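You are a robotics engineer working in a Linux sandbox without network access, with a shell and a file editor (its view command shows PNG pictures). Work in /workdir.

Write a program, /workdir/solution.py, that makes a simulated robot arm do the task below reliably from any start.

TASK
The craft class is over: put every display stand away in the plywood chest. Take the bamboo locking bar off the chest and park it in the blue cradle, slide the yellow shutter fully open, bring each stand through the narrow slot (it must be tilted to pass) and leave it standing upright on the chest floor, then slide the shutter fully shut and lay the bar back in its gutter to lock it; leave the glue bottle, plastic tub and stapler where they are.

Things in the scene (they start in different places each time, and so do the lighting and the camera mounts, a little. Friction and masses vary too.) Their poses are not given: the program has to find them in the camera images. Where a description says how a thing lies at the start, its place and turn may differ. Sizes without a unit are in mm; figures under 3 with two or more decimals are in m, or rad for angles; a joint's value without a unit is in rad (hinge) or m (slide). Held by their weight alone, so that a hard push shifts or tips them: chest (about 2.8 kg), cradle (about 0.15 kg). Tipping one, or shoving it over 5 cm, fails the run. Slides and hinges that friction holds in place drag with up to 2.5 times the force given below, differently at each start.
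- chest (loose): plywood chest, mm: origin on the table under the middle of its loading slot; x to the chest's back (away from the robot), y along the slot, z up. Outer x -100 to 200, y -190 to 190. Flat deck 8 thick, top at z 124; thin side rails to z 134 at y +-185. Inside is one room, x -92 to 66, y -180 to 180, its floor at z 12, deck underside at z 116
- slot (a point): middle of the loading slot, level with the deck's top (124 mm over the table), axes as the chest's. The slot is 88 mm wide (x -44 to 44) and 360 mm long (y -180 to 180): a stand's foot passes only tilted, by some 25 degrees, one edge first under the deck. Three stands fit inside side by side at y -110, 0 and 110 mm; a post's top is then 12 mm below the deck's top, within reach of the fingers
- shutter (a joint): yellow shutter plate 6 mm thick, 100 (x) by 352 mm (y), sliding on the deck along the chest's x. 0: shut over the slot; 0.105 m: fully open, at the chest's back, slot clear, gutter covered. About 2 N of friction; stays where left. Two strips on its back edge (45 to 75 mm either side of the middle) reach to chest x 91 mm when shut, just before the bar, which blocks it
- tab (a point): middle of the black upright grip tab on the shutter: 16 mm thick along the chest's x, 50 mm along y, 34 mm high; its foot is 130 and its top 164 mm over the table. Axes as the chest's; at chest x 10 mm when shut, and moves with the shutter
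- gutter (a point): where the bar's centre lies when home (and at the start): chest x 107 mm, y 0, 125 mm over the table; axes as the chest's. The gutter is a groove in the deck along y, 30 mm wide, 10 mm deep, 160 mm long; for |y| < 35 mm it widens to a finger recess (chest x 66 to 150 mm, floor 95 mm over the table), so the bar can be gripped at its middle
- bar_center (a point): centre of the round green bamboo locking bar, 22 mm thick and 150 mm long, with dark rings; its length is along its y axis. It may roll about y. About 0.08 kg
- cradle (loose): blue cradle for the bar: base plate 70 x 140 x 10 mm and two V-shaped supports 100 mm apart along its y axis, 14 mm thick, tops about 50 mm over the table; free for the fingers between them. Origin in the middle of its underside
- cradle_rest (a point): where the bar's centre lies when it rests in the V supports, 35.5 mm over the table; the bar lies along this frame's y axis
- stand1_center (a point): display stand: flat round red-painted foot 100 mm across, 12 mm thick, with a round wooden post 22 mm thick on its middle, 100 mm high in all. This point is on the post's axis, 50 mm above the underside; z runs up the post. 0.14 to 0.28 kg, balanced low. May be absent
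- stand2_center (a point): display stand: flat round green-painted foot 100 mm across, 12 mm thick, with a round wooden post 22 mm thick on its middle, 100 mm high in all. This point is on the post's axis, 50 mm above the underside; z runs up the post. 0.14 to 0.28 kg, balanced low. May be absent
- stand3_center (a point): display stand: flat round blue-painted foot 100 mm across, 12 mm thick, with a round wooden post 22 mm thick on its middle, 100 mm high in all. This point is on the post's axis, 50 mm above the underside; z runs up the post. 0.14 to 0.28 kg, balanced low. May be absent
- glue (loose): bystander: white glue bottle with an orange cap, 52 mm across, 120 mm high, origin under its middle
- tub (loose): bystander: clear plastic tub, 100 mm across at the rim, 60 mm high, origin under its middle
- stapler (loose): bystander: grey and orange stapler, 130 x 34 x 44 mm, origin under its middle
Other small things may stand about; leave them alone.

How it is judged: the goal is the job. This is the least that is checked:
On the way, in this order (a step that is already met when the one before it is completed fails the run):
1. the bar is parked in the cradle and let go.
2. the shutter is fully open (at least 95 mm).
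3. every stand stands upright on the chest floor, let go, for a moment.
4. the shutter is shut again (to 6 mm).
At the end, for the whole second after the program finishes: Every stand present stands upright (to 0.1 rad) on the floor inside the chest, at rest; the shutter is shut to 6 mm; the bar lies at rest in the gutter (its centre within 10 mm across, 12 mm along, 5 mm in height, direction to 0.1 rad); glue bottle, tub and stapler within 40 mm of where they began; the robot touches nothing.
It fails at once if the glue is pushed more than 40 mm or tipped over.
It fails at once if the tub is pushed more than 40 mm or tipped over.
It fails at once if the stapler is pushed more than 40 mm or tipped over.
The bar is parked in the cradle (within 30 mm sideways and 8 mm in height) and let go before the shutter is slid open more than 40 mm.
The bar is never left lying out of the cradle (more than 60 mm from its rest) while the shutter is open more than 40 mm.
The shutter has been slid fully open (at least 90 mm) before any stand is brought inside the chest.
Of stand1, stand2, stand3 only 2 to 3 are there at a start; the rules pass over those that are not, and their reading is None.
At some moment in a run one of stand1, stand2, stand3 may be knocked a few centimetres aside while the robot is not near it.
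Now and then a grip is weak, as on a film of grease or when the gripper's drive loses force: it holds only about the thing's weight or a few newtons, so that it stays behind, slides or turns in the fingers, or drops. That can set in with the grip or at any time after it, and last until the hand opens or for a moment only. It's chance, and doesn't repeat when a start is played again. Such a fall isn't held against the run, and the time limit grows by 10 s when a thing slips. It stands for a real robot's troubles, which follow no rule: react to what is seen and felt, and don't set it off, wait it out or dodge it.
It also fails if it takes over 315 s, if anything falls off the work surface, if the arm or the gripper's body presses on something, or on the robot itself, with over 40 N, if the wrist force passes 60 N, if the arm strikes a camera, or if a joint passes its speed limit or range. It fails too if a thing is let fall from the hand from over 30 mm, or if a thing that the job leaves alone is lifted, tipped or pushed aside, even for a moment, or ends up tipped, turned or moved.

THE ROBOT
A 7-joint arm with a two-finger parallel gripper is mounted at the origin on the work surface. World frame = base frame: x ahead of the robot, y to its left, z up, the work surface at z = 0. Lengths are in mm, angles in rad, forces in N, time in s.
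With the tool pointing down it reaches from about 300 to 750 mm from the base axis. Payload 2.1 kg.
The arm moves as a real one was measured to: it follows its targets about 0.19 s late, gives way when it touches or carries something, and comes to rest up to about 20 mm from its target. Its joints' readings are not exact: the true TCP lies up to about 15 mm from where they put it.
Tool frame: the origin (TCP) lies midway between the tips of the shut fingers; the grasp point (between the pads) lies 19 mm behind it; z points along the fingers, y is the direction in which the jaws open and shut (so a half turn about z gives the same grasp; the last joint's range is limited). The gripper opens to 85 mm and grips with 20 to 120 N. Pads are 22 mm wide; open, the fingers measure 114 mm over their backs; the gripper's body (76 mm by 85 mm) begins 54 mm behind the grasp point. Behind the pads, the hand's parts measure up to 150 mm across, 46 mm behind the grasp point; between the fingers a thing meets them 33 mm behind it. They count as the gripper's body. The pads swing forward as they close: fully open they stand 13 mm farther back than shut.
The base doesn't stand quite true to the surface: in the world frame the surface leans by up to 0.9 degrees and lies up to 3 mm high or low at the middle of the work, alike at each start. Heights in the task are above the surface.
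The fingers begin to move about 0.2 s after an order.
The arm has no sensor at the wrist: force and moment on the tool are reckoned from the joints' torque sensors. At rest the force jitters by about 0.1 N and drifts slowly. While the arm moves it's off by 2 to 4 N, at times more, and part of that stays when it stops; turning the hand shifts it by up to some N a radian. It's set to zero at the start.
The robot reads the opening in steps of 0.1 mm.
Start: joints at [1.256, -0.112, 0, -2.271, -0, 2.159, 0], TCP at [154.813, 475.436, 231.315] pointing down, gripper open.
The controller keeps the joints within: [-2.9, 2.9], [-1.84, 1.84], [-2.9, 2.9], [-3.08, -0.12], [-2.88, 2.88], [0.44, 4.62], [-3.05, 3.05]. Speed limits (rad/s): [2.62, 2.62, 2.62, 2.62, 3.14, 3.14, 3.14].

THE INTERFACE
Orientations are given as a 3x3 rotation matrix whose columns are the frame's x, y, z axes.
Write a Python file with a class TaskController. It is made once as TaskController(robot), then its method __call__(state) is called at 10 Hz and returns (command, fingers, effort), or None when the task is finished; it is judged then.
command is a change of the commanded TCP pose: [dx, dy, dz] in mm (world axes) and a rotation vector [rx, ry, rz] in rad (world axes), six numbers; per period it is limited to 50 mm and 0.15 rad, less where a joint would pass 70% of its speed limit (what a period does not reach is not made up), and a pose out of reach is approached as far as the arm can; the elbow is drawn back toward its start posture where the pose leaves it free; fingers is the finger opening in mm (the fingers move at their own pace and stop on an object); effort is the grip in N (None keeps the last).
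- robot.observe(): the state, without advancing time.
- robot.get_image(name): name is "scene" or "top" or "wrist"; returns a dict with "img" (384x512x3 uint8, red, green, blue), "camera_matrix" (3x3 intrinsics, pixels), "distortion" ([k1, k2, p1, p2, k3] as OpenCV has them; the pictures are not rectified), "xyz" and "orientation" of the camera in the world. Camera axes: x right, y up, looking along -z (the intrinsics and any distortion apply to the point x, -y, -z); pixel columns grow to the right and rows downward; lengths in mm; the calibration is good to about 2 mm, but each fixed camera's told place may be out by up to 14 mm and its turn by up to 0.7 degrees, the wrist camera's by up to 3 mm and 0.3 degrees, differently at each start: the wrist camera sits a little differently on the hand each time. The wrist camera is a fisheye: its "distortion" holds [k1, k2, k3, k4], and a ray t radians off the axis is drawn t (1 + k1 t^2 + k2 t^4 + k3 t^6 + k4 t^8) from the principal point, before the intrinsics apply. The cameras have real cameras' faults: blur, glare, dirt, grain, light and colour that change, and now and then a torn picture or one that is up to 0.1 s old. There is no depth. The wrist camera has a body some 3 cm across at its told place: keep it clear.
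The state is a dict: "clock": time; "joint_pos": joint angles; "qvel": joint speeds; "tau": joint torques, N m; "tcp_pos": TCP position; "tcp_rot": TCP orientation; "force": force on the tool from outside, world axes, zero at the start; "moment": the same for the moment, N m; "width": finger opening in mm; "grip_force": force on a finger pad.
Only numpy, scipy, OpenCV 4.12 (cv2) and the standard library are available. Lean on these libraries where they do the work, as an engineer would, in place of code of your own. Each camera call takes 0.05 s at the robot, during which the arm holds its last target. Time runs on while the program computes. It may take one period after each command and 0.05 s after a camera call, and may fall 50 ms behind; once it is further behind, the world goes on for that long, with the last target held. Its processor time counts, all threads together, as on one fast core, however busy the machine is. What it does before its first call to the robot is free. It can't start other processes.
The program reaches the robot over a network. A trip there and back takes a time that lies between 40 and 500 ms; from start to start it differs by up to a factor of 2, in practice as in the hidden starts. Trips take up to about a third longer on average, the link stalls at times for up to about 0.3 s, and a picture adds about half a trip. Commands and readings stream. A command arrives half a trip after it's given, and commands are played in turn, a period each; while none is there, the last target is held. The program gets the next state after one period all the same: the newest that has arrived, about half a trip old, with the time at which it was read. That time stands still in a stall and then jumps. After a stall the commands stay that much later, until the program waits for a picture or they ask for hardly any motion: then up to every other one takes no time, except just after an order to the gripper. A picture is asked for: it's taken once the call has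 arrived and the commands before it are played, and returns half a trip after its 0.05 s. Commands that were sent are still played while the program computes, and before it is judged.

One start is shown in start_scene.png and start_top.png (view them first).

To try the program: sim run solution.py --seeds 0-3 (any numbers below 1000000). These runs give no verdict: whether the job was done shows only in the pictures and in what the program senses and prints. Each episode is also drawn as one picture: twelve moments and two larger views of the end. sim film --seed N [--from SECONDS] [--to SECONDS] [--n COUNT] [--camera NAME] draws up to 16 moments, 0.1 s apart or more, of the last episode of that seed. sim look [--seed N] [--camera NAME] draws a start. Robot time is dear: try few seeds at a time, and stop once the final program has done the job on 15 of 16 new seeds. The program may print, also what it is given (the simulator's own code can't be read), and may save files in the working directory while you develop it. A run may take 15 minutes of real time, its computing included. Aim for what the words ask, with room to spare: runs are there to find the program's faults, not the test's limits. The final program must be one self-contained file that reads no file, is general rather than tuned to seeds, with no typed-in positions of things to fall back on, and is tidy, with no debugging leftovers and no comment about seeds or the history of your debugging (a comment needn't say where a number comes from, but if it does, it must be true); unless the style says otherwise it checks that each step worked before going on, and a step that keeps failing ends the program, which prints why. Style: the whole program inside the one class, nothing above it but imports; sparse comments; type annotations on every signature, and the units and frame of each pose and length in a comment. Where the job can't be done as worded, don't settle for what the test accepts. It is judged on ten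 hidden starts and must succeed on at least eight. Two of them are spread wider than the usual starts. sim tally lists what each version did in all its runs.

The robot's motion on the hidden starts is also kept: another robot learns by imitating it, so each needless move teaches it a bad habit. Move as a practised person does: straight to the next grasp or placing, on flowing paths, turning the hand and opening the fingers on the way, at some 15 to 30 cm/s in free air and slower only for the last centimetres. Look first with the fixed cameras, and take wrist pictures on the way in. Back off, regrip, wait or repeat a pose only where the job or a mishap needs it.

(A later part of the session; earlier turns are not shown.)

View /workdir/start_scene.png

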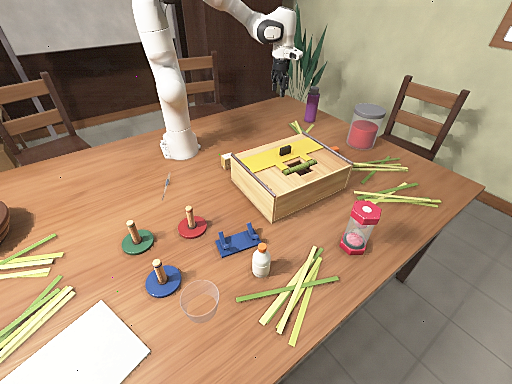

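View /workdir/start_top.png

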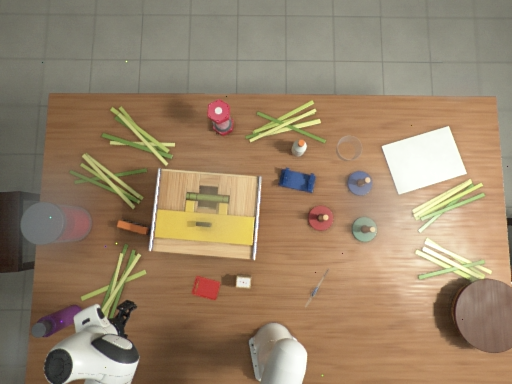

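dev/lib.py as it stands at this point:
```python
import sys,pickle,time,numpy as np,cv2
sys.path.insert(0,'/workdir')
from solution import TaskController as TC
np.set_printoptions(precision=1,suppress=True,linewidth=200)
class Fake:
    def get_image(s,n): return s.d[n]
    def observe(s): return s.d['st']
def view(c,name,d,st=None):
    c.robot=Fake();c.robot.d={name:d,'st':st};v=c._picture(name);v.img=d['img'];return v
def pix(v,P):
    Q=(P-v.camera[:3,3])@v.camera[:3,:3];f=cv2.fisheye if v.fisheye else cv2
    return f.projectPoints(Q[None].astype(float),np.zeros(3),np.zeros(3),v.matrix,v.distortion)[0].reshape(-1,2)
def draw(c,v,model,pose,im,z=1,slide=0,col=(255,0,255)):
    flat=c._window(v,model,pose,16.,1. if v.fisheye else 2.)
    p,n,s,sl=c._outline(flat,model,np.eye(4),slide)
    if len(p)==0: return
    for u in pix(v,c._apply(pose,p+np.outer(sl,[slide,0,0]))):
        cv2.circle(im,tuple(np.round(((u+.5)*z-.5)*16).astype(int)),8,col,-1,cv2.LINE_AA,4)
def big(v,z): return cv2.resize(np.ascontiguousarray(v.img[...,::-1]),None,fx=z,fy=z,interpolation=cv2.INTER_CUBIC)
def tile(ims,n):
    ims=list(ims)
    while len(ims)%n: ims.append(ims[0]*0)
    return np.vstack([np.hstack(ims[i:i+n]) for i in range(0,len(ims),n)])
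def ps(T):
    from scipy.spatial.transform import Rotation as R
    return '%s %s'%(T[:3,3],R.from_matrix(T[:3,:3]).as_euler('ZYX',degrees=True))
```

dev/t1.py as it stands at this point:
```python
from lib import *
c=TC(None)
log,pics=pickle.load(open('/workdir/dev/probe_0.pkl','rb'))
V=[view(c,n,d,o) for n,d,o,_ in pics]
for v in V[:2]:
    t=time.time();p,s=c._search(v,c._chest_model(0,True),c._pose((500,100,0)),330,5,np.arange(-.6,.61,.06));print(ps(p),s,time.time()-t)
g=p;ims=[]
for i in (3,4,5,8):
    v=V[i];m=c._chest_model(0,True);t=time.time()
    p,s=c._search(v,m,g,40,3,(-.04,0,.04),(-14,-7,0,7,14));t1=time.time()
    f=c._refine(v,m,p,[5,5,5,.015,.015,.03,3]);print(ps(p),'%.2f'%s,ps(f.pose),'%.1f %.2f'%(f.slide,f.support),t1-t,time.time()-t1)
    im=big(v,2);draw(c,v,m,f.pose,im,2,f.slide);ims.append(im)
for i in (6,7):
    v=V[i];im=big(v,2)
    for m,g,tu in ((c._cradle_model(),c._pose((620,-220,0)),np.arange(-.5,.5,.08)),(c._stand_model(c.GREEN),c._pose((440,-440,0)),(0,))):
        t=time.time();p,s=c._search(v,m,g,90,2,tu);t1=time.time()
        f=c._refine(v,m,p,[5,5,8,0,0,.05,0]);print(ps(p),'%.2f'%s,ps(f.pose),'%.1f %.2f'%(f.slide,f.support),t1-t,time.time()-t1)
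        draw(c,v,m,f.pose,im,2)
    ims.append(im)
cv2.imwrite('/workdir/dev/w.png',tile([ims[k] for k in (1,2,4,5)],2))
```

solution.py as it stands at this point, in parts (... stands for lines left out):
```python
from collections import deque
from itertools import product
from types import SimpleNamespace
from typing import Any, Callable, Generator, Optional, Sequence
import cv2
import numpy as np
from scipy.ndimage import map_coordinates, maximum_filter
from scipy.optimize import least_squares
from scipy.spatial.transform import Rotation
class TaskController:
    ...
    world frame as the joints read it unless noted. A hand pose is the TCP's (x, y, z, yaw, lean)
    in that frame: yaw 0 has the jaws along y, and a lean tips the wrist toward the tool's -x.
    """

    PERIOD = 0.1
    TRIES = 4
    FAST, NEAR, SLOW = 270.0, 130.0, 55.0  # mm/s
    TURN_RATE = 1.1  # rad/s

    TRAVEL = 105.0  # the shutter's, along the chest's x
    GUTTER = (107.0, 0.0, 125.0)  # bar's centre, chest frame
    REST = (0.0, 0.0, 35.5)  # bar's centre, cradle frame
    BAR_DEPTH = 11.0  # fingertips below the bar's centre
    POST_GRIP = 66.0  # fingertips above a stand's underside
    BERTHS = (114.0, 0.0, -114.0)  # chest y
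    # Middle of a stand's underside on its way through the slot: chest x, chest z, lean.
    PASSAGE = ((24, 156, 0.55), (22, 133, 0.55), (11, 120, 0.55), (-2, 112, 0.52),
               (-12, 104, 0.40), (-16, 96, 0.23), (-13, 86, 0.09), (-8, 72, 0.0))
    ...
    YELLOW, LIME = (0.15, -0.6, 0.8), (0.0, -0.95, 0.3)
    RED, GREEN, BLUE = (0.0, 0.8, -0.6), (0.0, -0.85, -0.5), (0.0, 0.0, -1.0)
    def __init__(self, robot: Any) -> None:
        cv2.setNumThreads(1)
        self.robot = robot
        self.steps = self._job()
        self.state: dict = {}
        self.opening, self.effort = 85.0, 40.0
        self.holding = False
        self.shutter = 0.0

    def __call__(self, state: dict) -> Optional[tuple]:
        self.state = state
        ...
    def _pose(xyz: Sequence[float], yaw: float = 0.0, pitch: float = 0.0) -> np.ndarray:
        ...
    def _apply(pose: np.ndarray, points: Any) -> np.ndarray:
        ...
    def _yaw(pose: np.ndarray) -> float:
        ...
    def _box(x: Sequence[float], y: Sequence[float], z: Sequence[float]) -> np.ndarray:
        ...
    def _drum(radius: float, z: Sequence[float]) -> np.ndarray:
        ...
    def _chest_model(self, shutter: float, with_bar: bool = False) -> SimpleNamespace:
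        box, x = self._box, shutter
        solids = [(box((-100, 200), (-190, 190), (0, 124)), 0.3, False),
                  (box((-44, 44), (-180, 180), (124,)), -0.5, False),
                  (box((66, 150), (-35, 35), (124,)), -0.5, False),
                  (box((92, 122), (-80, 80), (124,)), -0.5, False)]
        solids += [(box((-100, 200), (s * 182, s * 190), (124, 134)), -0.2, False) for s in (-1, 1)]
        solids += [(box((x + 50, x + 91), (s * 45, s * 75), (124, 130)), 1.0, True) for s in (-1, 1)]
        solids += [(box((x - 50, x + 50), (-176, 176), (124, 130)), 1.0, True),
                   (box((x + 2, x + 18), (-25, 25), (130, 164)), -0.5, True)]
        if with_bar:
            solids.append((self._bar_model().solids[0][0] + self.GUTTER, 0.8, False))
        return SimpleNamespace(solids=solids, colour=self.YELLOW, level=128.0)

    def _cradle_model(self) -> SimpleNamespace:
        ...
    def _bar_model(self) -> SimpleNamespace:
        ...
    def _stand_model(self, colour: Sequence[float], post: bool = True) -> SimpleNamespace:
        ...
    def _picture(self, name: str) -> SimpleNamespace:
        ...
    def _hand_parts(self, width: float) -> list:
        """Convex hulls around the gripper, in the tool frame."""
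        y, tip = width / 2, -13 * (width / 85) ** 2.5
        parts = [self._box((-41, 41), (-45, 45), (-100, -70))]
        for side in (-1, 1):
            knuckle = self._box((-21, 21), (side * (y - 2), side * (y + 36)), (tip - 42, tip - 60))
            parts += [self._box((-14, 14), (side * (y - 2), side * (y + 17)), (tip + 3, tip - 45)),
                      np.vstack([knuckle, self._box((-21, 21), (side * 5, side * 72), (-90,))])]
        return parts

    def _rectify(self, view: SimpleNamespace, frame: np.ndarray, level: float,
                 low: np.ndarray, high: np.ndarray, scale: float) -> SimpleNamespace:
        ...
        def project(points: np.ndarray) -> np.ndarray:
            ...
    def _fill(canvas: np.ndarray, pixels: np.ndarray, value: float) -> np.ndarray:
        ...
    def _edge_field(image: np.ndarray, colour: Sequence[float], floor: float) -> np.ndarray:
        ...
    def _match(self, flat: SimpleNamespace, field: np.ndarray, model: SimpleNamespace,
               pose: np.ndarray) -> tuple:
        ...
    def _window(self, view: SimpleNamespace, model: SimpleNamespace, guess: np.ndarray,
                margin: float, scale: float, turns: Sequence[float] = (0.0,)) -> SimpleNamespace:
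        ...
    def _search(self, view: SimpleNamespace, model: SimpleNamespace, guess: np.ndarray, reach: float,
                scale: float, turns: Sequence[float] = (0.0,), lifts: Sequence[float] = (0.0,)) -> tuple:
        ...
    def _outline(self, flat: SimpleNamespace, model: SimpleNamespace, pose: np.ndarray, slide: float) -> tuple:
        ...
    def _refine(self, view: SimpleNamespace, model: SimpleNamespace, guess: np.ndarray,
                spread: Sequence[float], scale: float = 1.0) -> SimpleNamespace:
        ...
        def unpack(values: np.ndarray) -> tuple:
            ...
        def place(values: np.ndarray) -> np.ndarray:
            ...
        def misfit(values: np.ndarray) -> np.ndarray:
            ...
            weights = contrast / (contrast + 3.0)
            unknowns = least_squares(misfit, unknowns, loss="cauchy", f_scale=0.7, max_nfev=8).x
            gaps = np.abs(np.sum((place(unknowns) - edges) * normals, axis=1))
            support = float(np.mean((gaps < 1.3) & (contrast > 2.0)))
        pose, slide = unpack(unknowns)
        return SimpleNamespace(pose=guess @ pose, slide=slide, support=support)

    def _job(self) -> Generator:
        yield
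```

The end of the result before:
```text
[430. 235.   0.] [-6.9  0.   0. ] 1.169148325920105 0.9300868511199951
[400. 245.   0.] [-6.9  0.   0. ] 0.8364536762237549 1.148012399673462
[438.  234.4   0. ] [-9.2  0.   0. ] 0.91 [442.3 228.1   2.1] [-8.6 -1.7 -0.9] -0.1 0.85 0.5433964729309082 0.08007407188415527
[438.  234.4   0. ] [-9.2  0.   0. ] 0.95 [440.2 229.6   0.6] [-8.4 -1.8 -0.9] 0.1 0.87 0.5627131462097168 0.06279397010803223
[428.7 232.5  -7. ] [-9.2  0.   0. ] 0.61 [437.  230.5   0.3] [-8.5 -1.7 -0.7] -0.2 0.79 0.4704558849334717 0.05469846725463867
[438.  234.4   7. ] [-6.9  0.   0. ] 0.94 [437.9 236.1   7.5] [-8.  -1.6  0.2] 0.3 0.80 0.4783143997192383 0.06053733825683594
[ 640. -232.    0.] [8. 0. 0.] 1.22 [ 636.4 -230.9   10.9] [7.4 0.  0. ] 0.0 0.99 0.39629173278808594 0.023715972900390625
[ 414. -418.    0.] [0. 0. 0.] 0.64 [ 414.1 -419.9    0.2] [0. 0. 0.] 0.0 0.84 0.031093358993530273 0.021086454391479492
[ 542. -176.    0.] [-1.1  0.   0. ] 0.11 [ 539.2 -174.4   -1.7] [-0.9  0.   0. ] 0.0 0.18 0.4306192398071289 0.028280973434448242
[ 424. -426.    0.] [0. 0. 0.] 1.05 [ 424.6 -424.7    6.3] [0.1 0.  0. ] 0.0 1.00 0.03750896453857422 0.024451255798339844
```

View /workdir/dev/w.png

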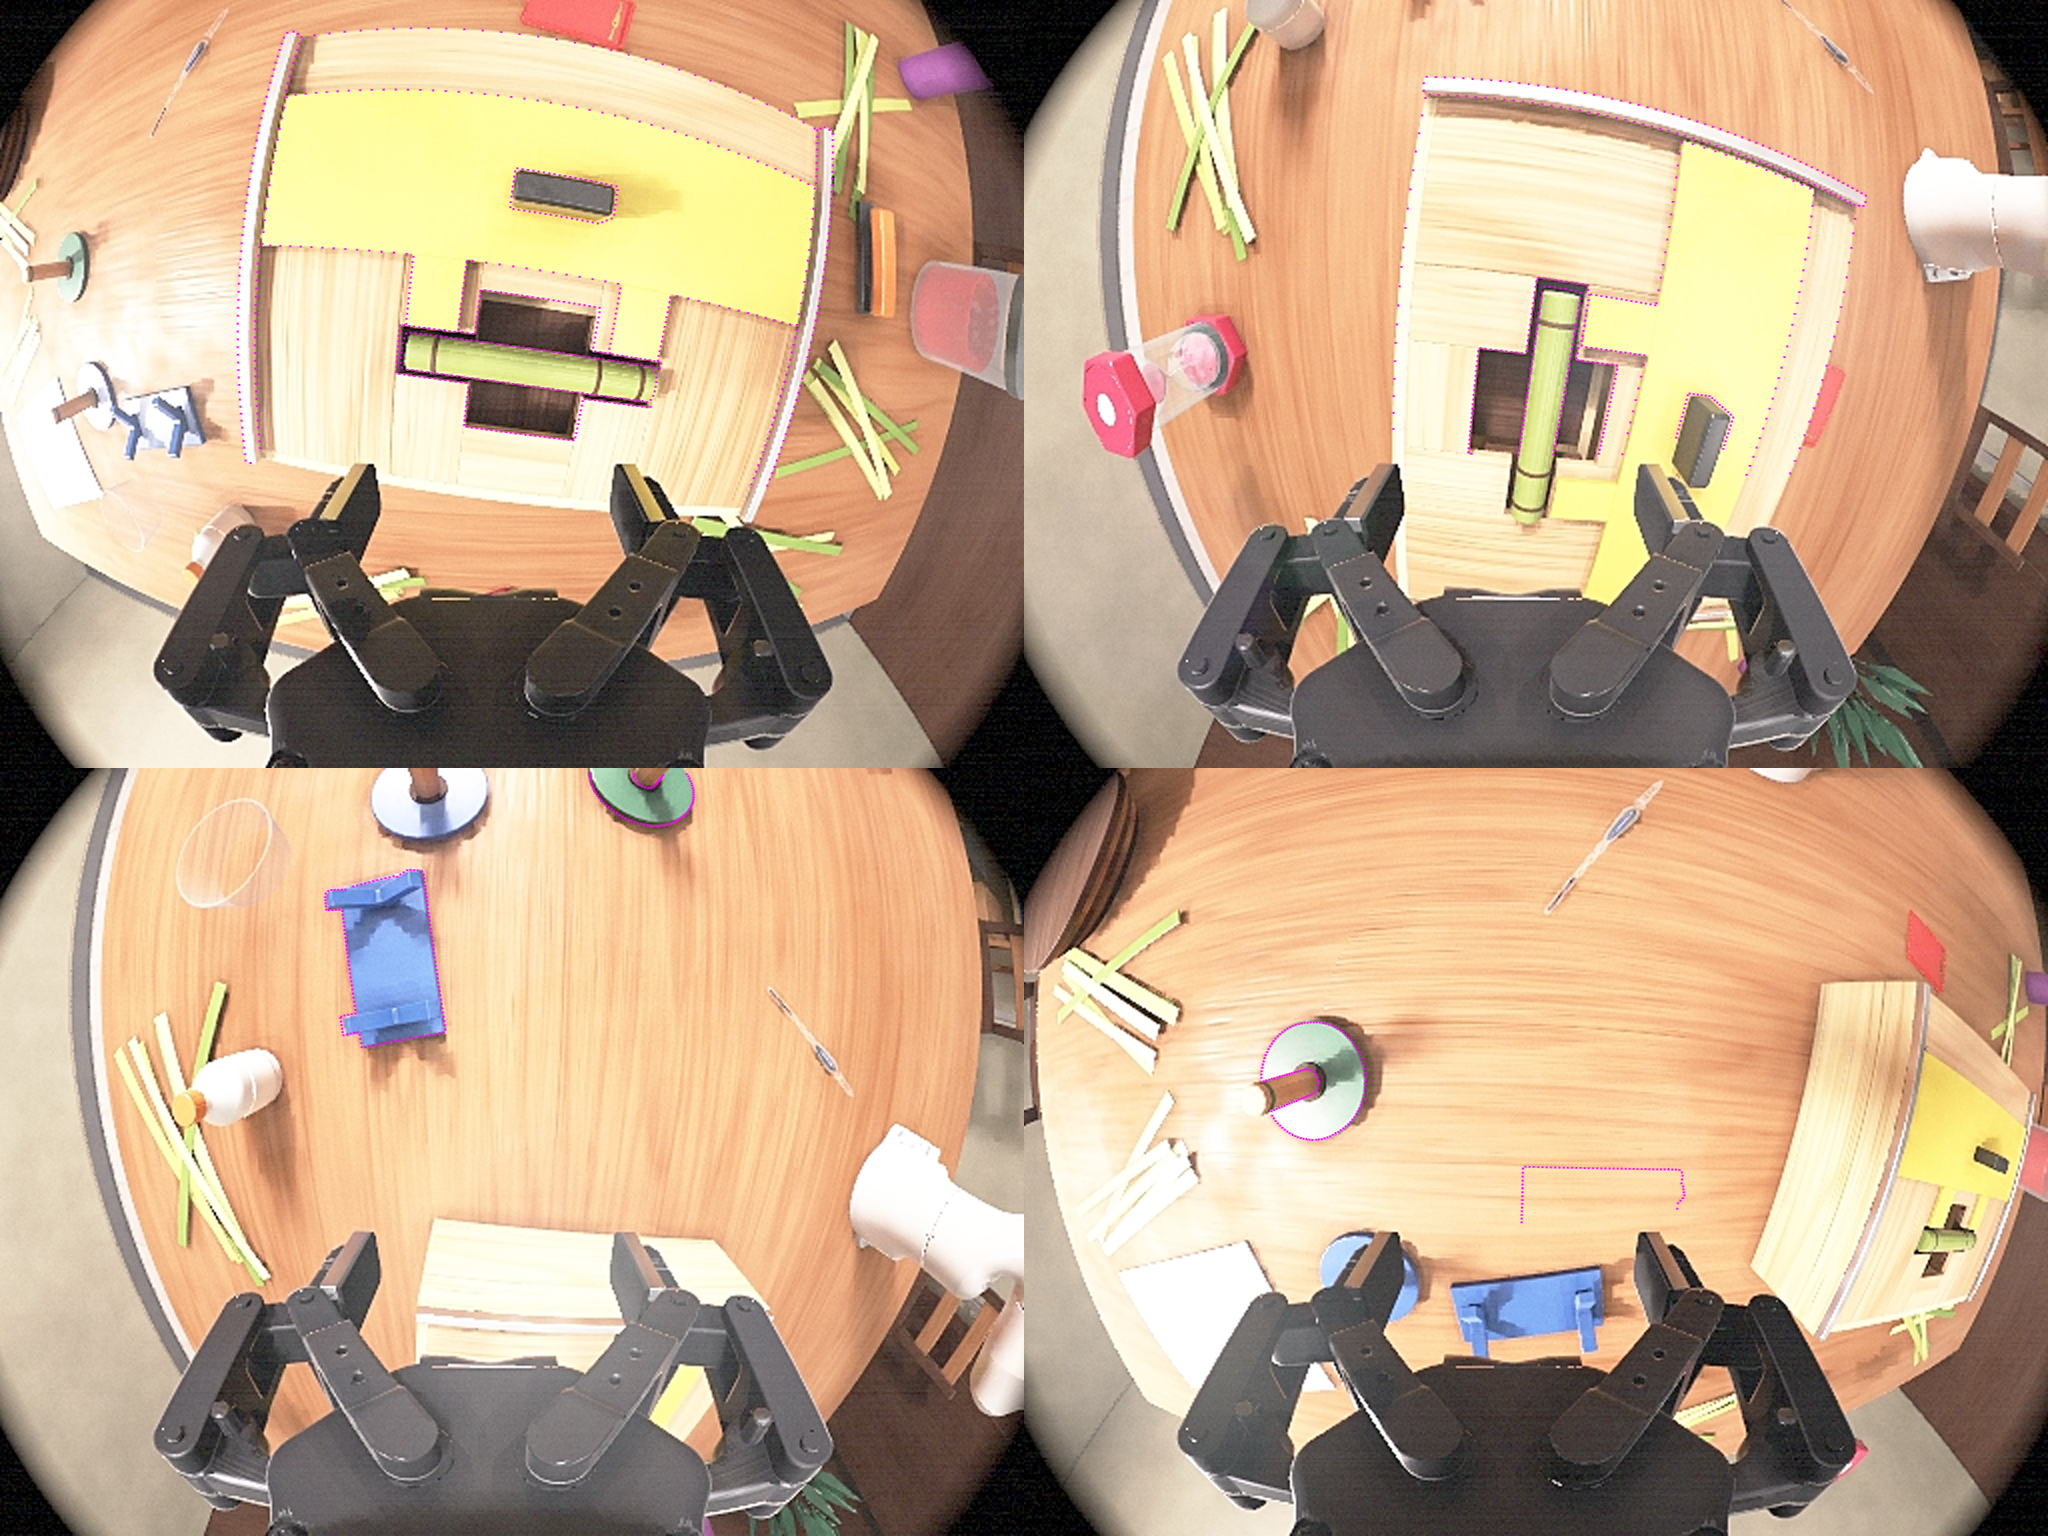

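```bash
cd /workdir; python3 - <<'E'
s=open('solution.py').read()
s=s.replace("parts = [self._box((-41, 41), (-45, 45), (-100, -70))]","parts = [np.vstack([self._box((-38, 38), (-45, 45), (-100,)), self._box((-20, 20), (-45, 45), (-82,))])]")
s=s.replace("(s * 182, s * 190)","(s * 182, s * 188)").replace("box((-100, 200), (-190, 190), (0, 124))","box((-100, 200), (-188, 188), (0, 124))")
s=s.replace('''    def _job(self)''','''    def _candidates(self, view: SimpleNamespace, model: SimpleNamespace, scale: float,
                    turns: Sequence[float], count: int, base: np.ndarray) -> list:
        """The likeliest poses anywhere within the arm's reach, on the plane that `base` lies in."""
        frame = self._pose((520, 0, base[2, 3]))
        flat = self._rectify(view, frame, model.level, np.array([-400, -720]), np.array([420, 720]), scale)
        field = self._edge_field(flat.lab, model.colour, 1.0) * flat.seen[..., None]
        peaks = []
        for turn in turns:
            start = np.linalg.inv(frame) @ base @ self._pose((0, 0, 0), turn)
            scores, first = self._match(flat, field, model, start)
            rows, columns = np.nonzero((scores == maximum_filter(scores, 7)) & (scores > 0.2))
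            for row, column in zip(rows, columns):
                shift = self._pose((first[0] + scale * column, first[1] - scale * row, 0))
                peaks.append((scores[row, column], frame @ shift @ start))
        poses: list = []
        for _, pose in sorted(peaks, key=lambda peak: -peak[0]):
            if len(poses) < count and 250 < np.hypot(*pose[:2, 3]) < 820 and self._apart(pose, poses, 50):
                poses.append(pose)
        return poses

    @staticmethod
    def _apart(pose: np.ndarray, others: Sequence[np.ndarray], distance: float) -> bool:
        return all(np.linalg.norm((pose - other)[:2, 3]) > distance for other in others)

    def _find(self, views: list, rough: SimpleNamespace, model: SimpleNamespace, scale: float,
              turns: Sequence[float], count: int, base: np.ndarray) -> list:
        """Candidates from each fixed camera, weighed in both, best first. The two cameras disagree
        by a few centimetres, and glare may blind either."""
        nudges = (0.0,) if len(turns) == 1 else np.array([-0.4, 0, 0.4]) * (turns[1] - turns[0])
        tried, found = [], []
        for pose in (p for view in views for p in self._candidates(view, rough, scale, turns, count, base)):
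            if self._apart(pose, tried, 25):
                tried.append(pose)
                poses, scores = zip(*(self._search(view, model, pose, 45, 0.7 * scale, nudges) for view in views))
                weights = np.square(scores) + 1e-6
                place = np.average([p[:3, 3] for p in poses], axis=0, weights=weights)
                found.append(SimpleNamespace(pose=self._pose(place, self._yaw(poses[np.argmax(scores)])),
                                             score=np.mean(scores), scores=scores, poses=poses, colour=model.colour))
        return sorted(found, key=lambda thing: -thing.score)

    def _job(self)''')
open('solution.py','w').write(s)
E
cat > dev/t2.py <<'E'
from lib import *
c=TC(None);ims=[]
for sd in range(24):
    d=pickle.load(open(f'/workdir/dev/starts/{sd}.pkl','rb'))
    V=[view(c,n,d[n]) for n in ('top','scene')];t=time.time()
    m=c._chest_model(0,True);ch=c._find(V,m,m,9,np.arange(-.6,.61,.12),1,c._pose((500,100,0)));t1=time.time()
    m=c._cradle_model();cr=c._find(V,m,m,6,np.arange(-1.5,1.6,.26),2,c._pose((550,-150,0)));t2=time.time()
    S=[]
    for col in (c.RED,c.GREEN,c.BLUE): S+=c._find(V,c._stand_model(col,False),c._stand_model(col),5,(0,),3,c._pose((550,-150,0)))
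    S.sort(key=lambda t:-t.score);K=[]
    for s in S:
        if c._apart(s.pose,[k.pose for k in K],70):K.append(s)
    f=lambda t:'(%d %d %d|%.2f %.2f|%d)'%(*t.pose[:2,3],np.degrees(c._yaw(t.pose)),*t.scores,np.linalg.norm((t.poses[0]-t.poses[1])[:2,3]))
    print(sd,'chest',*map(f,ch),'cradle',*map(f,cr[:2]),'t %.2f %.2f %.2f'%(t1-t,t2-t1,time.time()-t2))
    print('     ',*['RGB'[[c.RED,c.GREEN,c.BLUE].index(k.colour)]+f(k) for k in K[:5]])
E
cd dev; OMP_NUM_THREADS=1 python3 t2.py
```

```text
0 chest (417 238 -6|1.16 0.87|32) (420 237 -6|1.15 0.86|32) cradle (624 -216 9|1.24 1.09|20) (575 -368 -79|0.58 0.34|16) t 0.53 0.80 0.61
      B(597 -371 0|1.25 1.10|21) G(408 -405 0|1.20 1.09|24) B(621 -189 0|0.64 0.34|38) R(218 266 0|0.48 0.02|12)
1 chest (505 247 6|1.27 0.76|31) (506 248 6|1.18 0.78|28) cradle (595 -178 9|1.25 1.10|32) (596 -180 9|1.25 1.08|32) t 0.88 1.22 0.92
      B(449 -372 0|1.26 1.14|32) G(595 -338 0|1.16 1.09|37) B(744 -317 0|0.73 0.43|11) R(209 270 0|0.51 0.43|47) B(594 -202 0|0.45 0.44|34)
2 chest (549 154 -6|1.01 0.82|12) cradle (637 -208 3|1.19 1.12|18) (593 -177 -91|0.52 0.57|18) t 0.67 1.25 0.74
      G(504 -176 0|1.18 1.16|12) B(472 -481 0|1.16 1.17|19) R(372 -379 0|1.04 1.09|17) B(628 -217 0|0.45 0.57|46) R(201 270 0|0.48 0.46|14)
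3 chest (393 260 0|1.16 0.78|8) cradle (539 -104 -2|1.27 1.14|9) (629 -293 12|0.58 0.52|21) t 0.56 0.80 0.49
      B(631 -318 0|1.26 1.15|14) G(366 -236 0|1.24 1.16|7) R(451 -413 0|1.15 1.10|14) B(532 -99 0|0.60 0.54|50) R(215 248 0|0.53 0.09|43)
4 chest (470 181 -6|1.14 0.98|6) cradle (690 -126 12|1.19 1.15|0) (528 -141 24|0.62 0.50|9) t 0.46 0.80 0.47
      B(533 -166 0|1.29 1.23|4) G(525 -430 0|1.17 1.21|10) R(381 -223 0|1.19 1.14|9) B(688 -155 0|0.57 0.58|7) R(187 267 0|0.49 0.41|42)
5 chest (464 107 -2|1.22 0.73|6) cradle (593 -275 3|1.24 1.01|9) (417 -151 3|0.66 0.32|9) t 0.45 0.78 0.55
      B(415 -179 0|1.27 1.03|10) G(490 -434 0|1.13 0.91|10) R(430 -314 0|1.11 0.67|10) B(583 -275 0|0.49 0.35|52) R(207 264 0|0.51 0.20|46)
6 chest (449 249 0|0.96 0.92|8) cradle (581 -208 -11|1.21 1.11|8) (582 -204 -2|0.91 0.84|4) t 0.68 0.78 0.47
      B(561 -391 0|1.19 1.13|7) R(433 -351 0|0.96 0.97|7) G(580 -185 0|0.49 0.41|14) G(692 -279 0|0.35 0.29|32) R(207 252 0|0.39 0.17|9)
7 chest (511 231 0|1.04 0.94|12) cradle (619 -177 -5|1.26 1.14|11) (620 -174 -2|1.08 1.09|4) t 0.45 1.21 0.53
      B(543 -388 0|1.25 1.22|15) G(461 -223 0|1.23 1.17|12) B(613 -177 0|0.59 0.55|53) R(208 261 0|0.54 0.50|14)
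8 chest (480 229 6|1.12 0.73|28) (480 235 2|1.10 0.73|25) cradle (652 -279 -5|1.23 1.07|15) (528 -371 3|0.46 0.43|22) t 0.78 0.80 0.86
      G(525 -398 0|1.20 1.15|21) R(419 -170 0|1.20 1.05|21) B(648 -251 0|0.55 0.51|7) R(210 255 0|0.52 0.40|7) G(758 -89 0|0.27 0.41|42)
9 chest (458 212 4|0.95 0.95|25) (460 217 2|0.92 0.93|25) cradle (597 -170 -2|1.14 1.12|16) (393 -410 77|0.45 0.57|15) t 0.89 1.15 0.79
      B(416 -420 0|1.03 1.17|17) G(610 -333 0|0.98 1.11|17) R(468 -271 0|0.87 0.96|21) B(590 -148 0|0.52 0.44|21) B(787 -61 0|0.21 0.35|25)
10 chest (530 171 -6|1.21 0.90|8) cradle (603 -133 9|1.23 1.14|9) (421 -265 3|0.59 0.39|15) t 0.68 1.20 0.75
      B(556 -324 0|1.25 1.20|4) G(421 -286 0|1.23 1.12|7) B(596 -137 0|0.55 0.58|45) R(206 269 0|0.48 0.44|12)
11 chest (366 277 -6|0.95 0.82|14) cradle (524 -126 -2|1.16 1.16|15) (484 -163 -85|0.37 0.61|20) t 0.67 1.24 0.79
      B(385 -163 0|1.26 1.20|11) G(387 -352 0|0.80 1.19|11) R(474 -489 0|0.22 1.04|7) B(515 -140 0|0.46 0.56|46) G(721 -345 0|0.24 0.44|17)
12 chest (485 194 -6|1.25 0.66|26) (483 187 -2|1.08 0.68|22) cradle (706 -149 -11|1.22 1.11|18) (428 -374 -85|0.62 0.49|43) t 0.78 1.26 0.77
      B(423 -378 0|1.24 1.16|22) G(606 -292 0|1.22 1.13|19) R(490 -97 0|1.21 1.03|22) B(705 -122 0|0.53 0.47|15) R(535 207 0|0.63 0.15|42)
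13 chest (540 236 -2|0.96 0.74|17) cradle (684 -149 -5|1.15 1.14|17) (676 237 18|0.44 0.15|17) t 0.55 0.95 0.53
      G(514 -153 0|1.15 1.15|12) R(373 -297 0|0.88 1.04|17) B(671 -173 0|0.48 0.53|23) R(212 265 0|0.47 0.43|29) G(739 -337 0|0.38 0.38|35)
14 chest (462 99 6|1.22 0.78|6) cradle (676 -223 9|1.20 0.92|4) (410 -177 3|0.52 0.33|25) t 0.46 0.79 0.59
      B(413 -221 0|1.27 0.92|4) G(548 -217 0|1.17 0.85|7) R(503 -400 0|1.11 0.62|7) G(670 -222 0|0.44 0.36|49) R(202 270 0|0.50 0.13|42)
15 chest (450 236 -6|1.21 0.81|17) cradle (607 -121 9|1.25 1.11|5) (336 -349 83|0.55 0.47|0) t 0.64 0.79 0.65
      B(361 -358 0|1.26 1.15|4) R(421 -114 0|1.23 1.10|7) G(576 -394 0|1.21 1.10|7) B(607 -144 0|0.53 0.46|7) R(199 267 0|0.50 0.16|35)
16 chest (554 155 -2|1.05 0.78|28) (556 155 -4|0.99 0.78|22) cradle (618 -150 -11|1.19 1.11|26) (617 -151 -5|1.13 1.12|29) t 0.52 0.85 0.66
      B(358 -384 0|1.22 1.16|35) G(486 -254 0|1.16 1.09|30) R(575 -359 0|0.98 0.89|34) G(606 -175 0|0.48 0.49|17) R(208 259 0|0.35 0.39|15)
17 chest (408 137 0|1.19 0.98|22) cradle (670 -153 -5|1.22 1.14|25) (668 -154 -5|1.24 1.11|25) t 0.46 0.87 0.57
      B(365 -272 0|1.18 1.20|25) G(499 -397 0|1.13 1.22|25) R(486 -164 0|1.21 1.09|20) B(664 -126 0|0.55 0.48|12) B(735 -340 0|0.41 0.46|4)
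18 chest (443 160 -6|1.05 0.76|19) cradle (627 -211 -5|1.24 1.15|12) (399 -215 63|0.52 0.53|13) t 0.46 0.82 0.74
      B(424 -228 0|1.26 1.18|12) G(532 -445 0|1.00 1.15|11) B(625 -186 0|0.53 0.46|3) R(212 270 0|0.46 0.16|24) R(455 256 0|0.09 0.29|59)
19 chest (528 178 -6|1.23 0.88|22) (529 177 -6|1.22 0.88|22) cradle (561 -238 12|1.25 1.16|29) (562 -239 12|1.25 1.13|25) t 0.67 1.40 0.80
      B(379 -392 0|1.20 1.22|34) R(400 -179 0|1.15 1.09|33) G(509 -462 0|1.09 1.09|31) G(552 -215 0|0.58 0.43|40) R(214 264 0|0.49 0.49|20)
20 chest (405 174 0|1.25 0.91|14) cradle (647 -250 3|1.24 1.16|13) (241 141 3|0.56 0.18|16) t 0.51 0.86 0.51
      G(484 -424 0|1.17 1.14|14) R(441 -273 0|1.20 1.05|14) B(637 -223 0|0.58 0.49|11) R(201 250 0|0.47 0.16|49) B(435 536 0|0.26 0.29|23)
21 chest (555 178 -6|1.27 0.91|22) (555 177 -6|1.24 0.91|22) cradle (628 -280 -11|1.21 1.10|20) (625 -281 -5|1.21 1.07|23) t 0.54 0.87 0.64
      G(403 -226 0|1.24 1.17|25) B(562 -134 0|1.27 1.11|20) R(529 -457 0|0.86 0.80|23) B(626 -255 0|0.58 0.49|34) R(204 271 0|0.51 0.45|35)
22 chest (430 222 0|1.11 0.96|6) cradle (691 -102 3|1.24 1.14|13) (441 610 -91|0.39 0.53|41) t 0.58 1.12 0.61
      B(544 -210 0|1.27 1.19|11) G(430 -126 0|1.23 1.18|15) R(521 -383 0|1.19 1.11|15) G(685 -102 0|0.46 0.51|39) B(741 -291 0|0.45 0.49|37)
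23 chest (510 171 -6|1.23 0.88|6) cradle (603 -184 -2|1.26 1.16|16) (456 -405 -77|0.58 0.44|9) t 0.58 1.01 0.67
      B(481 -402 0|1.18 1.20|14) R(356 -332 0|1.00 1.10|14) B(599 -182 0|0.58 0.49|44) R(215 258 0|0.49 0.55|7) G(721 -322 0|0.44 0.42|35)
```

```bash
cd /workdir; python3 - <<'E'
s=open('solution.py').read()
s=s[:s.index('    def _job(self)')]
s+='''    def _fixed_views(self) -> list:
        return [self._picture("top"), self._picture("scene")]

    def _find_stands(self, views: list) -> list:
        """Upright stands on the table, likeliest first."""
        found = [stand for colour in (self.RED, self.GREEN, self.BLUE) for stand in self._find(
            views, self._stand_model(colour, False), self._stand_model(colour), 5, (0.0,), 3, self._pose((550, -150, 0)))]
        stands: list = []
        for stand in sorted(found, key=lambda thing: -thing.score):
            if (self._apart(stand.pose, [self.cradle] + [other.pose for other in stands], 65)
                    and self._off_chest(stand.pose[:3, 3]) > 15):
                stands.append(stand)
        return stands

    def _off_chest(self, point: np.ndarray) -> float:
        """Level distance from a world point to the chest's outline; negative over the chest."""
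        x, y, _ = self._apply(np.linalg.inv(self.chest), point)
        return max(abs(x - 50) - 150, abs(y) - 190)

    def _see_chest(self, view: SimpleNamespace, with_bar: bool = False, rough: bool = False) -> bool:
        model, guess = self._chest_model(self.shutter, with_bar), self.chest
        if rough:
            guess, _ = self._search(view, model, guess, 45, 4, (-0.04, 0, 0.04), (-10, 0, 10))
            guess = self._refine(view, model, guess, (8, 8, 8, 0.02, 0.02, 0.04, 3), 2).pose
        else:
            guess, _ = self._search(view, model, guess, 22, 3, (0.0,), (-6, 0, 6))
        fit = self._refine(view, model, guess, (5, 5, 5, 0.012, 0.012, 0.02, 3))
        if fit.support > 0.5:
            self.chest, self.shutter = fit.pose, self.shutter + fit.slide
        return fit.support > 0.5

    def _see(self, view: SimpleNamespace, model: SimpleNamespace, guess: np.ndarray, reach: float,
             spread: Sequence[float], turns: Sequence[float] = (0.0,),
             lifts: Sequence[float] = (0.0,)) -> Optional[np.ndarray]:
        pose, _ = self._search(view, model, guess, reach, 2, turns, lifts)
        fit = self._refine(view, model, pose, (*spread, 0))
        return fit.pose if fit.support > 0.6 else None

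    # Motion

    def _hand_pose(self, hand: np.ndarray) -> np.ndarray:
        """The tool frame turned over, so that its z points up out of the hand."""
        return self._pose(hand[:3], hand[3], -hand[4])

    def _felt_pose(self) -> np.ndarray:
        pose = np.eye(4)
        pose[:3, :3], pose[:3, 3] = self.state["tcp_rot"] * [1, -1, -1], self.state["tcp_pos"]
        return pose

    @staticmethod
    def _difference(to: np.ndarray, start: np.ndarray) -> np.ndarray:
        turn = Rotation.from_matrix(to[:3, :3] @ start[:3, :3].T).as_rotvec()
        return np.append(to[:3, 3] - start[:3, 3], turn)

    def _tick(self, hand: np.ndarray, trimming: bool = True) -> Generator:
        """One period toward a hand pose, trimming out what the arm falls short of it."""
        recent = np.array(self.recent)
        self.error = self._difference(self._hand_pose(self.LAG @ recent), self._felt_pose())
        if trimming:
            pace = np.abs(recent[1] - recent[-1]) / (4 * self.PERIOD)
            trust = 1 / (1 + (pace[:3] / 40) ** 2 + (np.linalg.norm(pace[:3]) / 150) ** 2)
            trust = np.append(trust, [1 / (1 + (pace[3:].max() / 0.15) ** 2)] * 3)
            self.trim = np.clip(self.trim + 0.15 * trust * self.error, -self.TRIM_LIMIT, self.TRIM_LIMIT)
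        self.hand = np.array(hand, float)
        self.recent.appendleft(self.hand)
        target = self._hand_pose(self.hand)
        target[:3, 3] += self.trim[:3]
        target[:3, :3] = Rotation.from_rotvec(self.trim[3:]).as_matrix() @ target[:3, :3]
        command = self._difference(target, self.commanded)
        self.commanded = target
        yield command, self.opening, self.effort

    def _path(self, legs: Sequence[tuple], blend: int) -> np.ndarray:
        """A hand pose per period along straight legs (hand pose, speed), blended over some periods."""
        knots = np.array([self.hand] + [leg[0] for leg in legs], float)
        steps = np.diff(knots, axis=0)
        speeds = np.array([leg[1] for leg in legs])
        times = np.maximum(np.linalg.norm(steps[:, :3], axis=1) / speeds,
                           np.linalg.norm(steps[:, 3:], axis=1) / np.minimum(self.TURN_RATE, speeds / 110))
        times = np.append(0, np.cumsum(times + 1e-6))
        at = np.arange(1 - blend, np.ceil(times[-1] / self.PERIOD) + blend) * self.PERIOD
        window = np.hanning(blend + 2)[1:-1]
        return np.column_stack([np.convolve(np.interp(at, times, column), window / window.sum(), "valid")
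                                for column in knots.T])[1:]

    def _move(self, *legs: tuple, blend: int = 6, guard: float = 25.0) -> Generator:
        """Follows the legs. False if what is held gets lost or the hand meets over `guard` N."""
        rest = np.array(self.state["force"])
        for hand in self._path(legs, blend):
            if self._lost() or np.linalg.norm(self.state["force"] - rest) > guard:
                return False
            yield from self._tick(hand)
        return True

    def _settle(self, tolerance: float = np.inf, trimming: bool = True) -> Generator:
        """Waits for the arm to catch up, and briefly for it to come within `tolerance` sideways."""
        for count in range(15):
            there = np.linalg.norm((self.state["tcp_pos"] - self.hand[:3])[:2]) < tolerance
            if count >= 2 and there and np.abs(self.state["qvel"]).max() < 0.06:
                break
            yield from self._tick(self.hand, trimming)

    def _look(self) -> Generator:
        yield from self._settle()
        view = self._picture("wrist")
        view.hand = view.tool @ np.diag([1.0, -1, -1, 1])
        self.recent.extend([self.hand] * len(self.LAG))
        return view

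    def _lost(self) -> bool:
        return self.holding and self.state["width"] < 11

    def _grip(self, thickness: float, effort: float) -> Generator:
        self.opening, self.effort = 0.0, effort
        for _ in range(20):
            before = self.state["width"]
            yield from self._tick(self.hand, False)
            if self.state["width"] < thickness + 8 and abs(self.state["width"] - before) < 1:
                break
        self.holding = abs(self.state["width"] - thickness) < 4
        return self.holding

    def _release(self, opening: float) -> Generator:
        self.opening, self.holding = opening, False
        for _ in range(20):
            yield from self._tick(self.hand, False)
            if self.state["width"] > opening - 8:
                break

    def _at(self, frame: np.ndarray, point: Sequence[float], turn: float = 0.0, lean: float = 0.0) -> np.ndarray:
        """The hand pose at a point of a frame, turned from the frame's yaw."""
        return np.append(self._apply(frame, point), [self._yaw(frame) + turn, lean])

    @staticmethod
    def _level(hand: np.ndarray, z: float) -> np.ndarray:
        return np.array([hand[0], hand[1], z, hand[3], hand[4]])

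    def _over(self, goal: np.ndarray, z: float) -> list:
        """Legs up to a safe height and across to the goal."""
        rise = [(self._level(self.hand, z), 0.8 * self.FAST)] if self.hand[2] < z else []
        return rise + [(goal, self.FAST)]

    def _down(self, goal: np.ndarray, clear: float) -> list:
        """Legs down onto the goal, in line with it from `clear` above."""
        return [(self._level(goal, goal[2] + clear), self.NEAR), (self._level(goal, goal[2] + 15), self.NEAR),
                (goal, self.SLOW)]

    # The job

    def _job(self) -> Generator:
        self.commanded = self._felt_pose()
        self.hand = np.append(self.state["tcp_pos"], [self._yaw(self.commanded), 0.0])
        self.recent = deque([self.hand] * len(self.LAG), maxlen=len(self.LAG))
        self._survey()
        yield from self._retry("park the bar in the cradle", self._move_bar, True)
        yield from self._retry("open the shutter", self._slide, self.TRAVEL)
        berths = list(self.BERTHS[-len(self.stands):])
        while self.stands:
            stand = min(self.stands, key=lambda s: self._off_chest(s.pose[:3, 3]))
            yield from self._retry("stow a stand", self._stow, stand, berths.pop(0))
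            self.stands = [s for s in self.stands if s is not stand]
        yield from self._retry("shut the shutter", self._slide, 0.0)
        yield from self._retry("lay the bar in its gutter", self._move_bar, False)
        yield from self._move((self._level(self.hand, self.chest[2, 3] + 200), self.NEAR))
        yield from self._settle()

    def _retry(self, what: str, step: Callable, *arguments: Any) -> Generator:
        for _ in range(self.TRIES):
            trouble = yield from step(*arguments)
            if not trouble:
                return
            print(f"{self.state['clock']:.1f} s, trying to {what}: {trouble}")
        raise RuntimeError(f"could not {what}")

    def _survey(self) -> None:
        views = self._fixed_views()
        model = self._chest_model(0.0, True)
        self.chest = self._find(views, model, model, 9, np.arange(-0.6, 0.61, 0.12), 1, self._pose((500, 100, 0)))[0].pose
        model = self._cradle_model()
        self.cradle = self._find(views, model, model, 6, np.arange(-1.3, 1.6, 0.26), 1, self._pose((550, -150, 0)))[0].pose
        stands = self._find_stands(views)
        self.stands = stands[:2] + [s for s in stands[2:3] if max(s.scores) > 0.78]
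        self.bar = self.chest @ self._pose(self.GUTTER)
        self.rough = True

    def _move_bar(self, park: bool) -> Generator:
        quarter, model = np.pi / 2, self._bar_model()
        self.opening = 44.0
        top = self.chest[2, 3]
        hover = self._level(self._at(self.bar, (0, 10, 0), quarter), top + (200 if park else 150))
        yield from self._move(*self._over(hover, top + 195))
        view = yield from self._look()
        if park:
            if not self._see_chest(view, True, self.rough):
                return "the chest is not in sight"
            self.rough = False
            self.bar = self.chest @ self._pose(self.GUTTER)
        bar = self._see(view, model, self.bar, 20, (3, 3, 2, 0, 0, 0.03))
        if bar is None:
            return "the bar is not in sight"
        self.bar = bar
        yield from self._move(*self._down(self._at(bar, (0, 0, -self.BAR_DEPTH), quarter), 35))
        yield from self._settle(4)
        if not (yield from self._grip(22, 50)):
            yield from self._release(44)
            return "the fingers missed the bar"
        held = np.linalg.inv(self._felt_pose()) @ bar
        held = self._pose((held[0, 3], 0, held[2, 3]), -quarter)
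        goal = self.cradle @ self._pose(self.REST) if park else self.chest @ self._pose(self.GUTTER)
        hover = self._level(self._at(goal, (0, 5, 0), quarter), self.chest[2, 3] + 165)
        if not (yield from self._move(*self._over(hover, self.chest[2, 3] + 175))):
            raise RuntimeError("lost the bar")
        view = yield from self._look()
        seen = self._see(view, model, view.hand @ held, 15, (1, 4, 2, 0.03, 0, 0.01))
        if seen is not None:
            held = np.linalg.inv(view.hand) @ seen
        view.hidden.append(self._apply(view.hand @ held, self._box((-13, 13), (-78, 78), (-9, 9))))
        if park:
            cradle = self._see(view, self._cradle_model(), self.cradle, 50, (5, 5, 8, 0.015, 0.015, 0.06), (-0.1, 0, 0.1), (-8, 0, 8))
            if cradle is None:
                raise RuntimeError("no cradle")
            self.cradle = cradle
            goal = self.cradle @ self._pose(self.REST)
        else:
            if not self._see_chest(view):
                raise RuntimeError("no chest")
            goal = self.chest @ self._pose(self.GUTTER)
        hand = self._at(goal, (0, -held[0, 3], -held[2, 3]), quarter)
        yield from self._move(*self._down(hand, 90 if park else 25))
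        yield from self._settle(3)
        yield from self._release(44)
        view = yield from self._look()
        seen = self._see(view, model, goal, 20, (3, 4, 3, 0.03, 0, 0.03))
        self.bar = goal if seen is None else seen
        print("bar off", None if seen is None else (np.linalg.inv(goal) @ seen)[:3, 3].round(1))
        return ""

    def _slide(self, travel: float) -> Generator:
        quarter = np.pi / 2
        self.opening = 44.0
        tab = self._at(self.chest, (10 + self.shutter, 0, 141), quarter)
        above = self._level(tab, tab[2] + 50)
        yield from self._move(*self._over(above, above[2]), (self._level(tab, tab[2] + 15), self.NEAR), (tab, self.SLOW))
        yield from self._settle(6)
        if not (yield from self._grip(16, 30)):
            yield from self._release(44)
            return "the fingers missed the tab"
        way = np.sign(travel - self.shutter)
        yield from self._move((self._at(self.chest, (10 + travel - 12 * way, 0, 141), quarter), self.NEAR),
                              (self._at(self.chest, (10 + travel + 4 * way, 0, 141), quarter), self.SLOW))
        yield from self._settle()
        yield from self._release(44)
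        self.shutter = travel
        view = yield from self._look()
        self._see_chest(view)
        print("shutter", self.shutter)
        return ""

    def _clear_turn(self, stand: np.ndarray) -> float:
        """The least turn from the chest's yaw that keeps the knuckles off the chest at a stand."""
        for turn in np.arange(0, 1.7, 0.2):
            frame = self._pose(stand[:3, 3], self._yaw(self.chest) + turn)
            if min(self._off_chest(p) for p in self._apply(frame, self._box((-20, 20), (-70, 70), (130,)))) > 14:
                break
        return self._yaw(self.chest) + turn

    def _stow(self, stand: SimpleNamespace, berth: float) -> Generator:
        model = self._stand_model(stand.colour)
        self.opening = 44.0 if self.hand[2] < 120 else 54.0
        top = self.chest[2, 3]
        frame = self._pose(stand.pose[:3, 3], self._clear_turn(stand.pose))
        yield from self._move(*self._over(self._level(self._at(frame, (10, 0, 0)), top + 160), top + 185))
        self.opening = 54.0
        view = yield from self._look()
        pose = self._see(view, model, frame, 45, (5, 5, 8, 0, 0, 0))
        if pose is None:
            pose = self._see(view, model, frame, 110, (5, 5, 8, 0, 0, 0))
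        if pose is None:
            return "the stand is not in sight"
        stand.pose = self._pose(pose[:3, 3], self._clear_turn(pose))
        yield from self._move(*self._down(self._at(stand.pose, (0, 0, self.POST_GRIP)), 55))
        yield from self._settle(4)
        if not (yield from self._grip(22, 100)):
            yield from self._release(54)
            return "the fingers missed the post"
        held = np.linalg.inv(self._felt_pose()) @ stand.pose
        held = self._pose((held[0, 3], 0, held[2, 3]))

        def through(x: float, z: float, lean: float) -> np.ndarray:
            offset = self._apply(self._pose((0, 0, 0), 0, -lean), held[:3, 3])
            return self._at(self.chest, np.array([x, berth, z]) - offset, 0, lean)

        hover = through(*self.PASSAGE[0])
        hover[2] += 22
        if not (yield from self._move(*self._over(hover, top + 240))):
            raise RuntimeError("lost the stand")
        view = yield from self._look()
        seen = self._see(view, model, view.hand @ held, 30, (4, 2, 4, 0, 0, 0))
        print("held", held[:3, 3].round(1), None if seen is None else (np.linalg.inv(view.hand) @ seen)[:3, 3].round(1))
        if seen is not None:
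            held = self._pose((np.linalg.inv(view.hand) @ seen)[:3, 3])
        view.hidden.append(self._apply(view.hand @ held, self._drum(53, (-2, 14))))
        if not self._see_chest(view):
            raise RuntimeError("no chest")
        legs = [(through(*point), self.SLOW) for point in self.PASSAGE[1:]]
        legs += [(through(-8, 25, 0), self.NEAR), (through(-8, 10, 0), self.SLOW)]
        if not (yield from self._move(*legs, blend=4, guard=15)):
            raise RuntimeError("blocked")
        yield from self._settle(trimming=False)
        yield from self._release(44)
        view = yield from self._look()
        goal = self.chest @ self._pose((-8, berth, 12))
        self._see_chest(view)
        seen = self._see(view, model, goal, 30, (4, 4, 4, 0, 0, 0))
        print("stand at", None if seen is None else (np.linalg.inv(self.chest) @ seen)[:3, 3].round(1))
        return ""
'''
s=s.replace('''    TURN_RATE = 1.1  # rad/s
''','''    TURN_RATE = 1.1  # rad/s
    LAG = np.array([0.0, 0.2, 0.35, 0.3, 0.15, 0.0])  # share of each recent target in the pose read now
    TRIM_LIMIT = np.array([14, 14, 14, 0.04, 0.04, 0.04])
''').replace('''        self.shutter = 0.0

''','''        self.shutter = 0.0
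        self.trim = np.zeros(6)

''',1)
open('solution.py','w').write(s)
E
cat > dev/wrap.py <<'E'

import pickle as _pk, hashlib as _hl, traceback as _tb, sys as _sys
_Base = TaskController
class TaskController(_Base):
    def __init__(s, robot):
        s._log=[]; s._pics=[]; s._fits=[]; s._id=None
        class R:
            def get_image(_, n):
                d=robot.get_image(n); s._pics.append((n,d,robot.observe()))
                if s._id is None: s._id=_hl.md5(d['xyz'].tobytes()).hexdigest()[:6]
                return d
            def observe(_): return robot.observe()
        super().__init__(R())
    def _refine(s, view, model, guess, *a, **k):
        f=super()._refine(view, model, guess, *a, **k)
        s._fits.append((len(s._pics)-1, model, guess, f, list(view.hidden), a)); return f
    def __call__(s, st):
        try: r=super().__call__(st)
        except Exception: print(_tb.format_exc()); r=None
        if r is None:
            _pk.dump((s._log,s._pics,s._fits),open(f'/workdir/dev/runs/{s._id}.pkl','wb')); print('ID',s._id); return None
        g=s.steps; names=[]
        while g is not None: names.append(g.gi_code.co_name); g=g.gi_yieldfrom
        s._log.append(dict(st=dict(st),hand=s.hand.copy(),cmd=s.commanded.copy(),trim=s.trim.copy(),err=s.error.copy(),op=s.opening,hold=s.holding,w='/'.join(n[1:] for n in names[2:-1])))
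        return r
E
cat > dev/go.sh <<'E'
#!/bin/bash
cd /workdir; mkdir -p dev/runs; cat solution.py dev/wrap.py $2 > dev/logged.py
sim run dev/logged.py --seeds $1 | tee dev/last.log
python3 - <<'P'
import re,os
for s,h in re.findall(r'seed (\d+): .*?ID (\w{6})',open('/workdir/dev/last.log').read(),re.S):
    if os.path.exists(f'/workdir/dev/runs/{h}.pkl'): os.rename(f'/workdir/dev/runs/{h}.pkl',f'/workdir/dev/runs/{s}.pkl')
P
E
cat > dev/show.py <<'E'
from lib import *
c=TC(None)
log,pics,fits=pickle.load(open(f'/workdir/dev/runs/{sys.argv[1]}.pkl','rb'))
sel=[int(a) for a in sys.argv[2:]] or [i for i,p in enumerate(pics) if p[0]=='wrist']
z=1 if len(sel)>6 else 2 if len(sel)<5 else 1.3;ims=[]
for i in sel:
    n,d,o=pics[i];v=view(c,n,d,o);im=big(v,z);txt=''
    for k,m,g,f,h,a in fits:
        if k==i:
            v.hidden=h;draw(c,v,m,f.pose,im,z,f.slide);txt+=' %.2f'%f.support
            print(i,'%.1f'%o['clock'],len(m.solids),ps(f.pose),'slide %.1f sup %.2f'%(f.slide,f.support))
    cv2.putText(im,'%d t%.1f'%(i,o['clock'])+txt,(5,im.shape[0]-8),0,.55,(0,255,0),2);ims.append(im)
cv2.imwrite('/workdir/dev/w.png',tile(ims,4 if len(sel)>6 else 2 if len(sel)<5 else 3))
E
chmod +x dev/go.sh; time dev/go.sh 3; cd dev; python3 show.py 3
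```

```text
seed 3: ran (30.06 s, 1.97 s of it while the program computed)
  peaks (forces smoothed over 0.04 s; joint_speed as a share of its limit): {'wrist_N': 8.07, 'joint_speed': 0.25}
  printed:
    bar off [-1.5  1.5 -2.3]
    shutter 104.96586521913272
    Stopped at 28.7 s: lost the stand
    ID 2013c2
seed 3 drawn, picture: /workdir/pics/film_26_3.png
1 run
2 5.5 11 [406.6 264.2   1.3] [-0.6 -2.  -0.9] slide -0.0 sup 0.92
2 5.5 11 [406.4 264.3   1.5] [-0.7 -1.6 -1.1] slide 0.4 sup 0.78
2 5.5 1 [509.8 265.4 129. ] [-0.8 -1.6 -1.1] slide 0.0 sup 1.00
3 10.4 1 [527.8 -96.  176.4] [1.1 0.1 0. ] slide 0.0 sup 0.98
3 10.4 5 [ 549.1 -106.4    6.2] [-4.6 -2.4 -0.9] slide 0.0 sup 1.00
4 13.3 1 [ 546.4 -104.2   39.3] [-3.4 -2.4 -0.9] slide 0.0 sup 1.00
5 21.0 10 [404.7 266.2   0.9] [-0.4 -1.6 -0.5] slide -0.0 sup 0.79
6 25.5 2 [ 373.4 -241.7    6.5] [-0.4  0.   0. ] slide 0.0 sup 0.80

real	0m58.223s
user	0m0.069s
sys	0m0.027s
```

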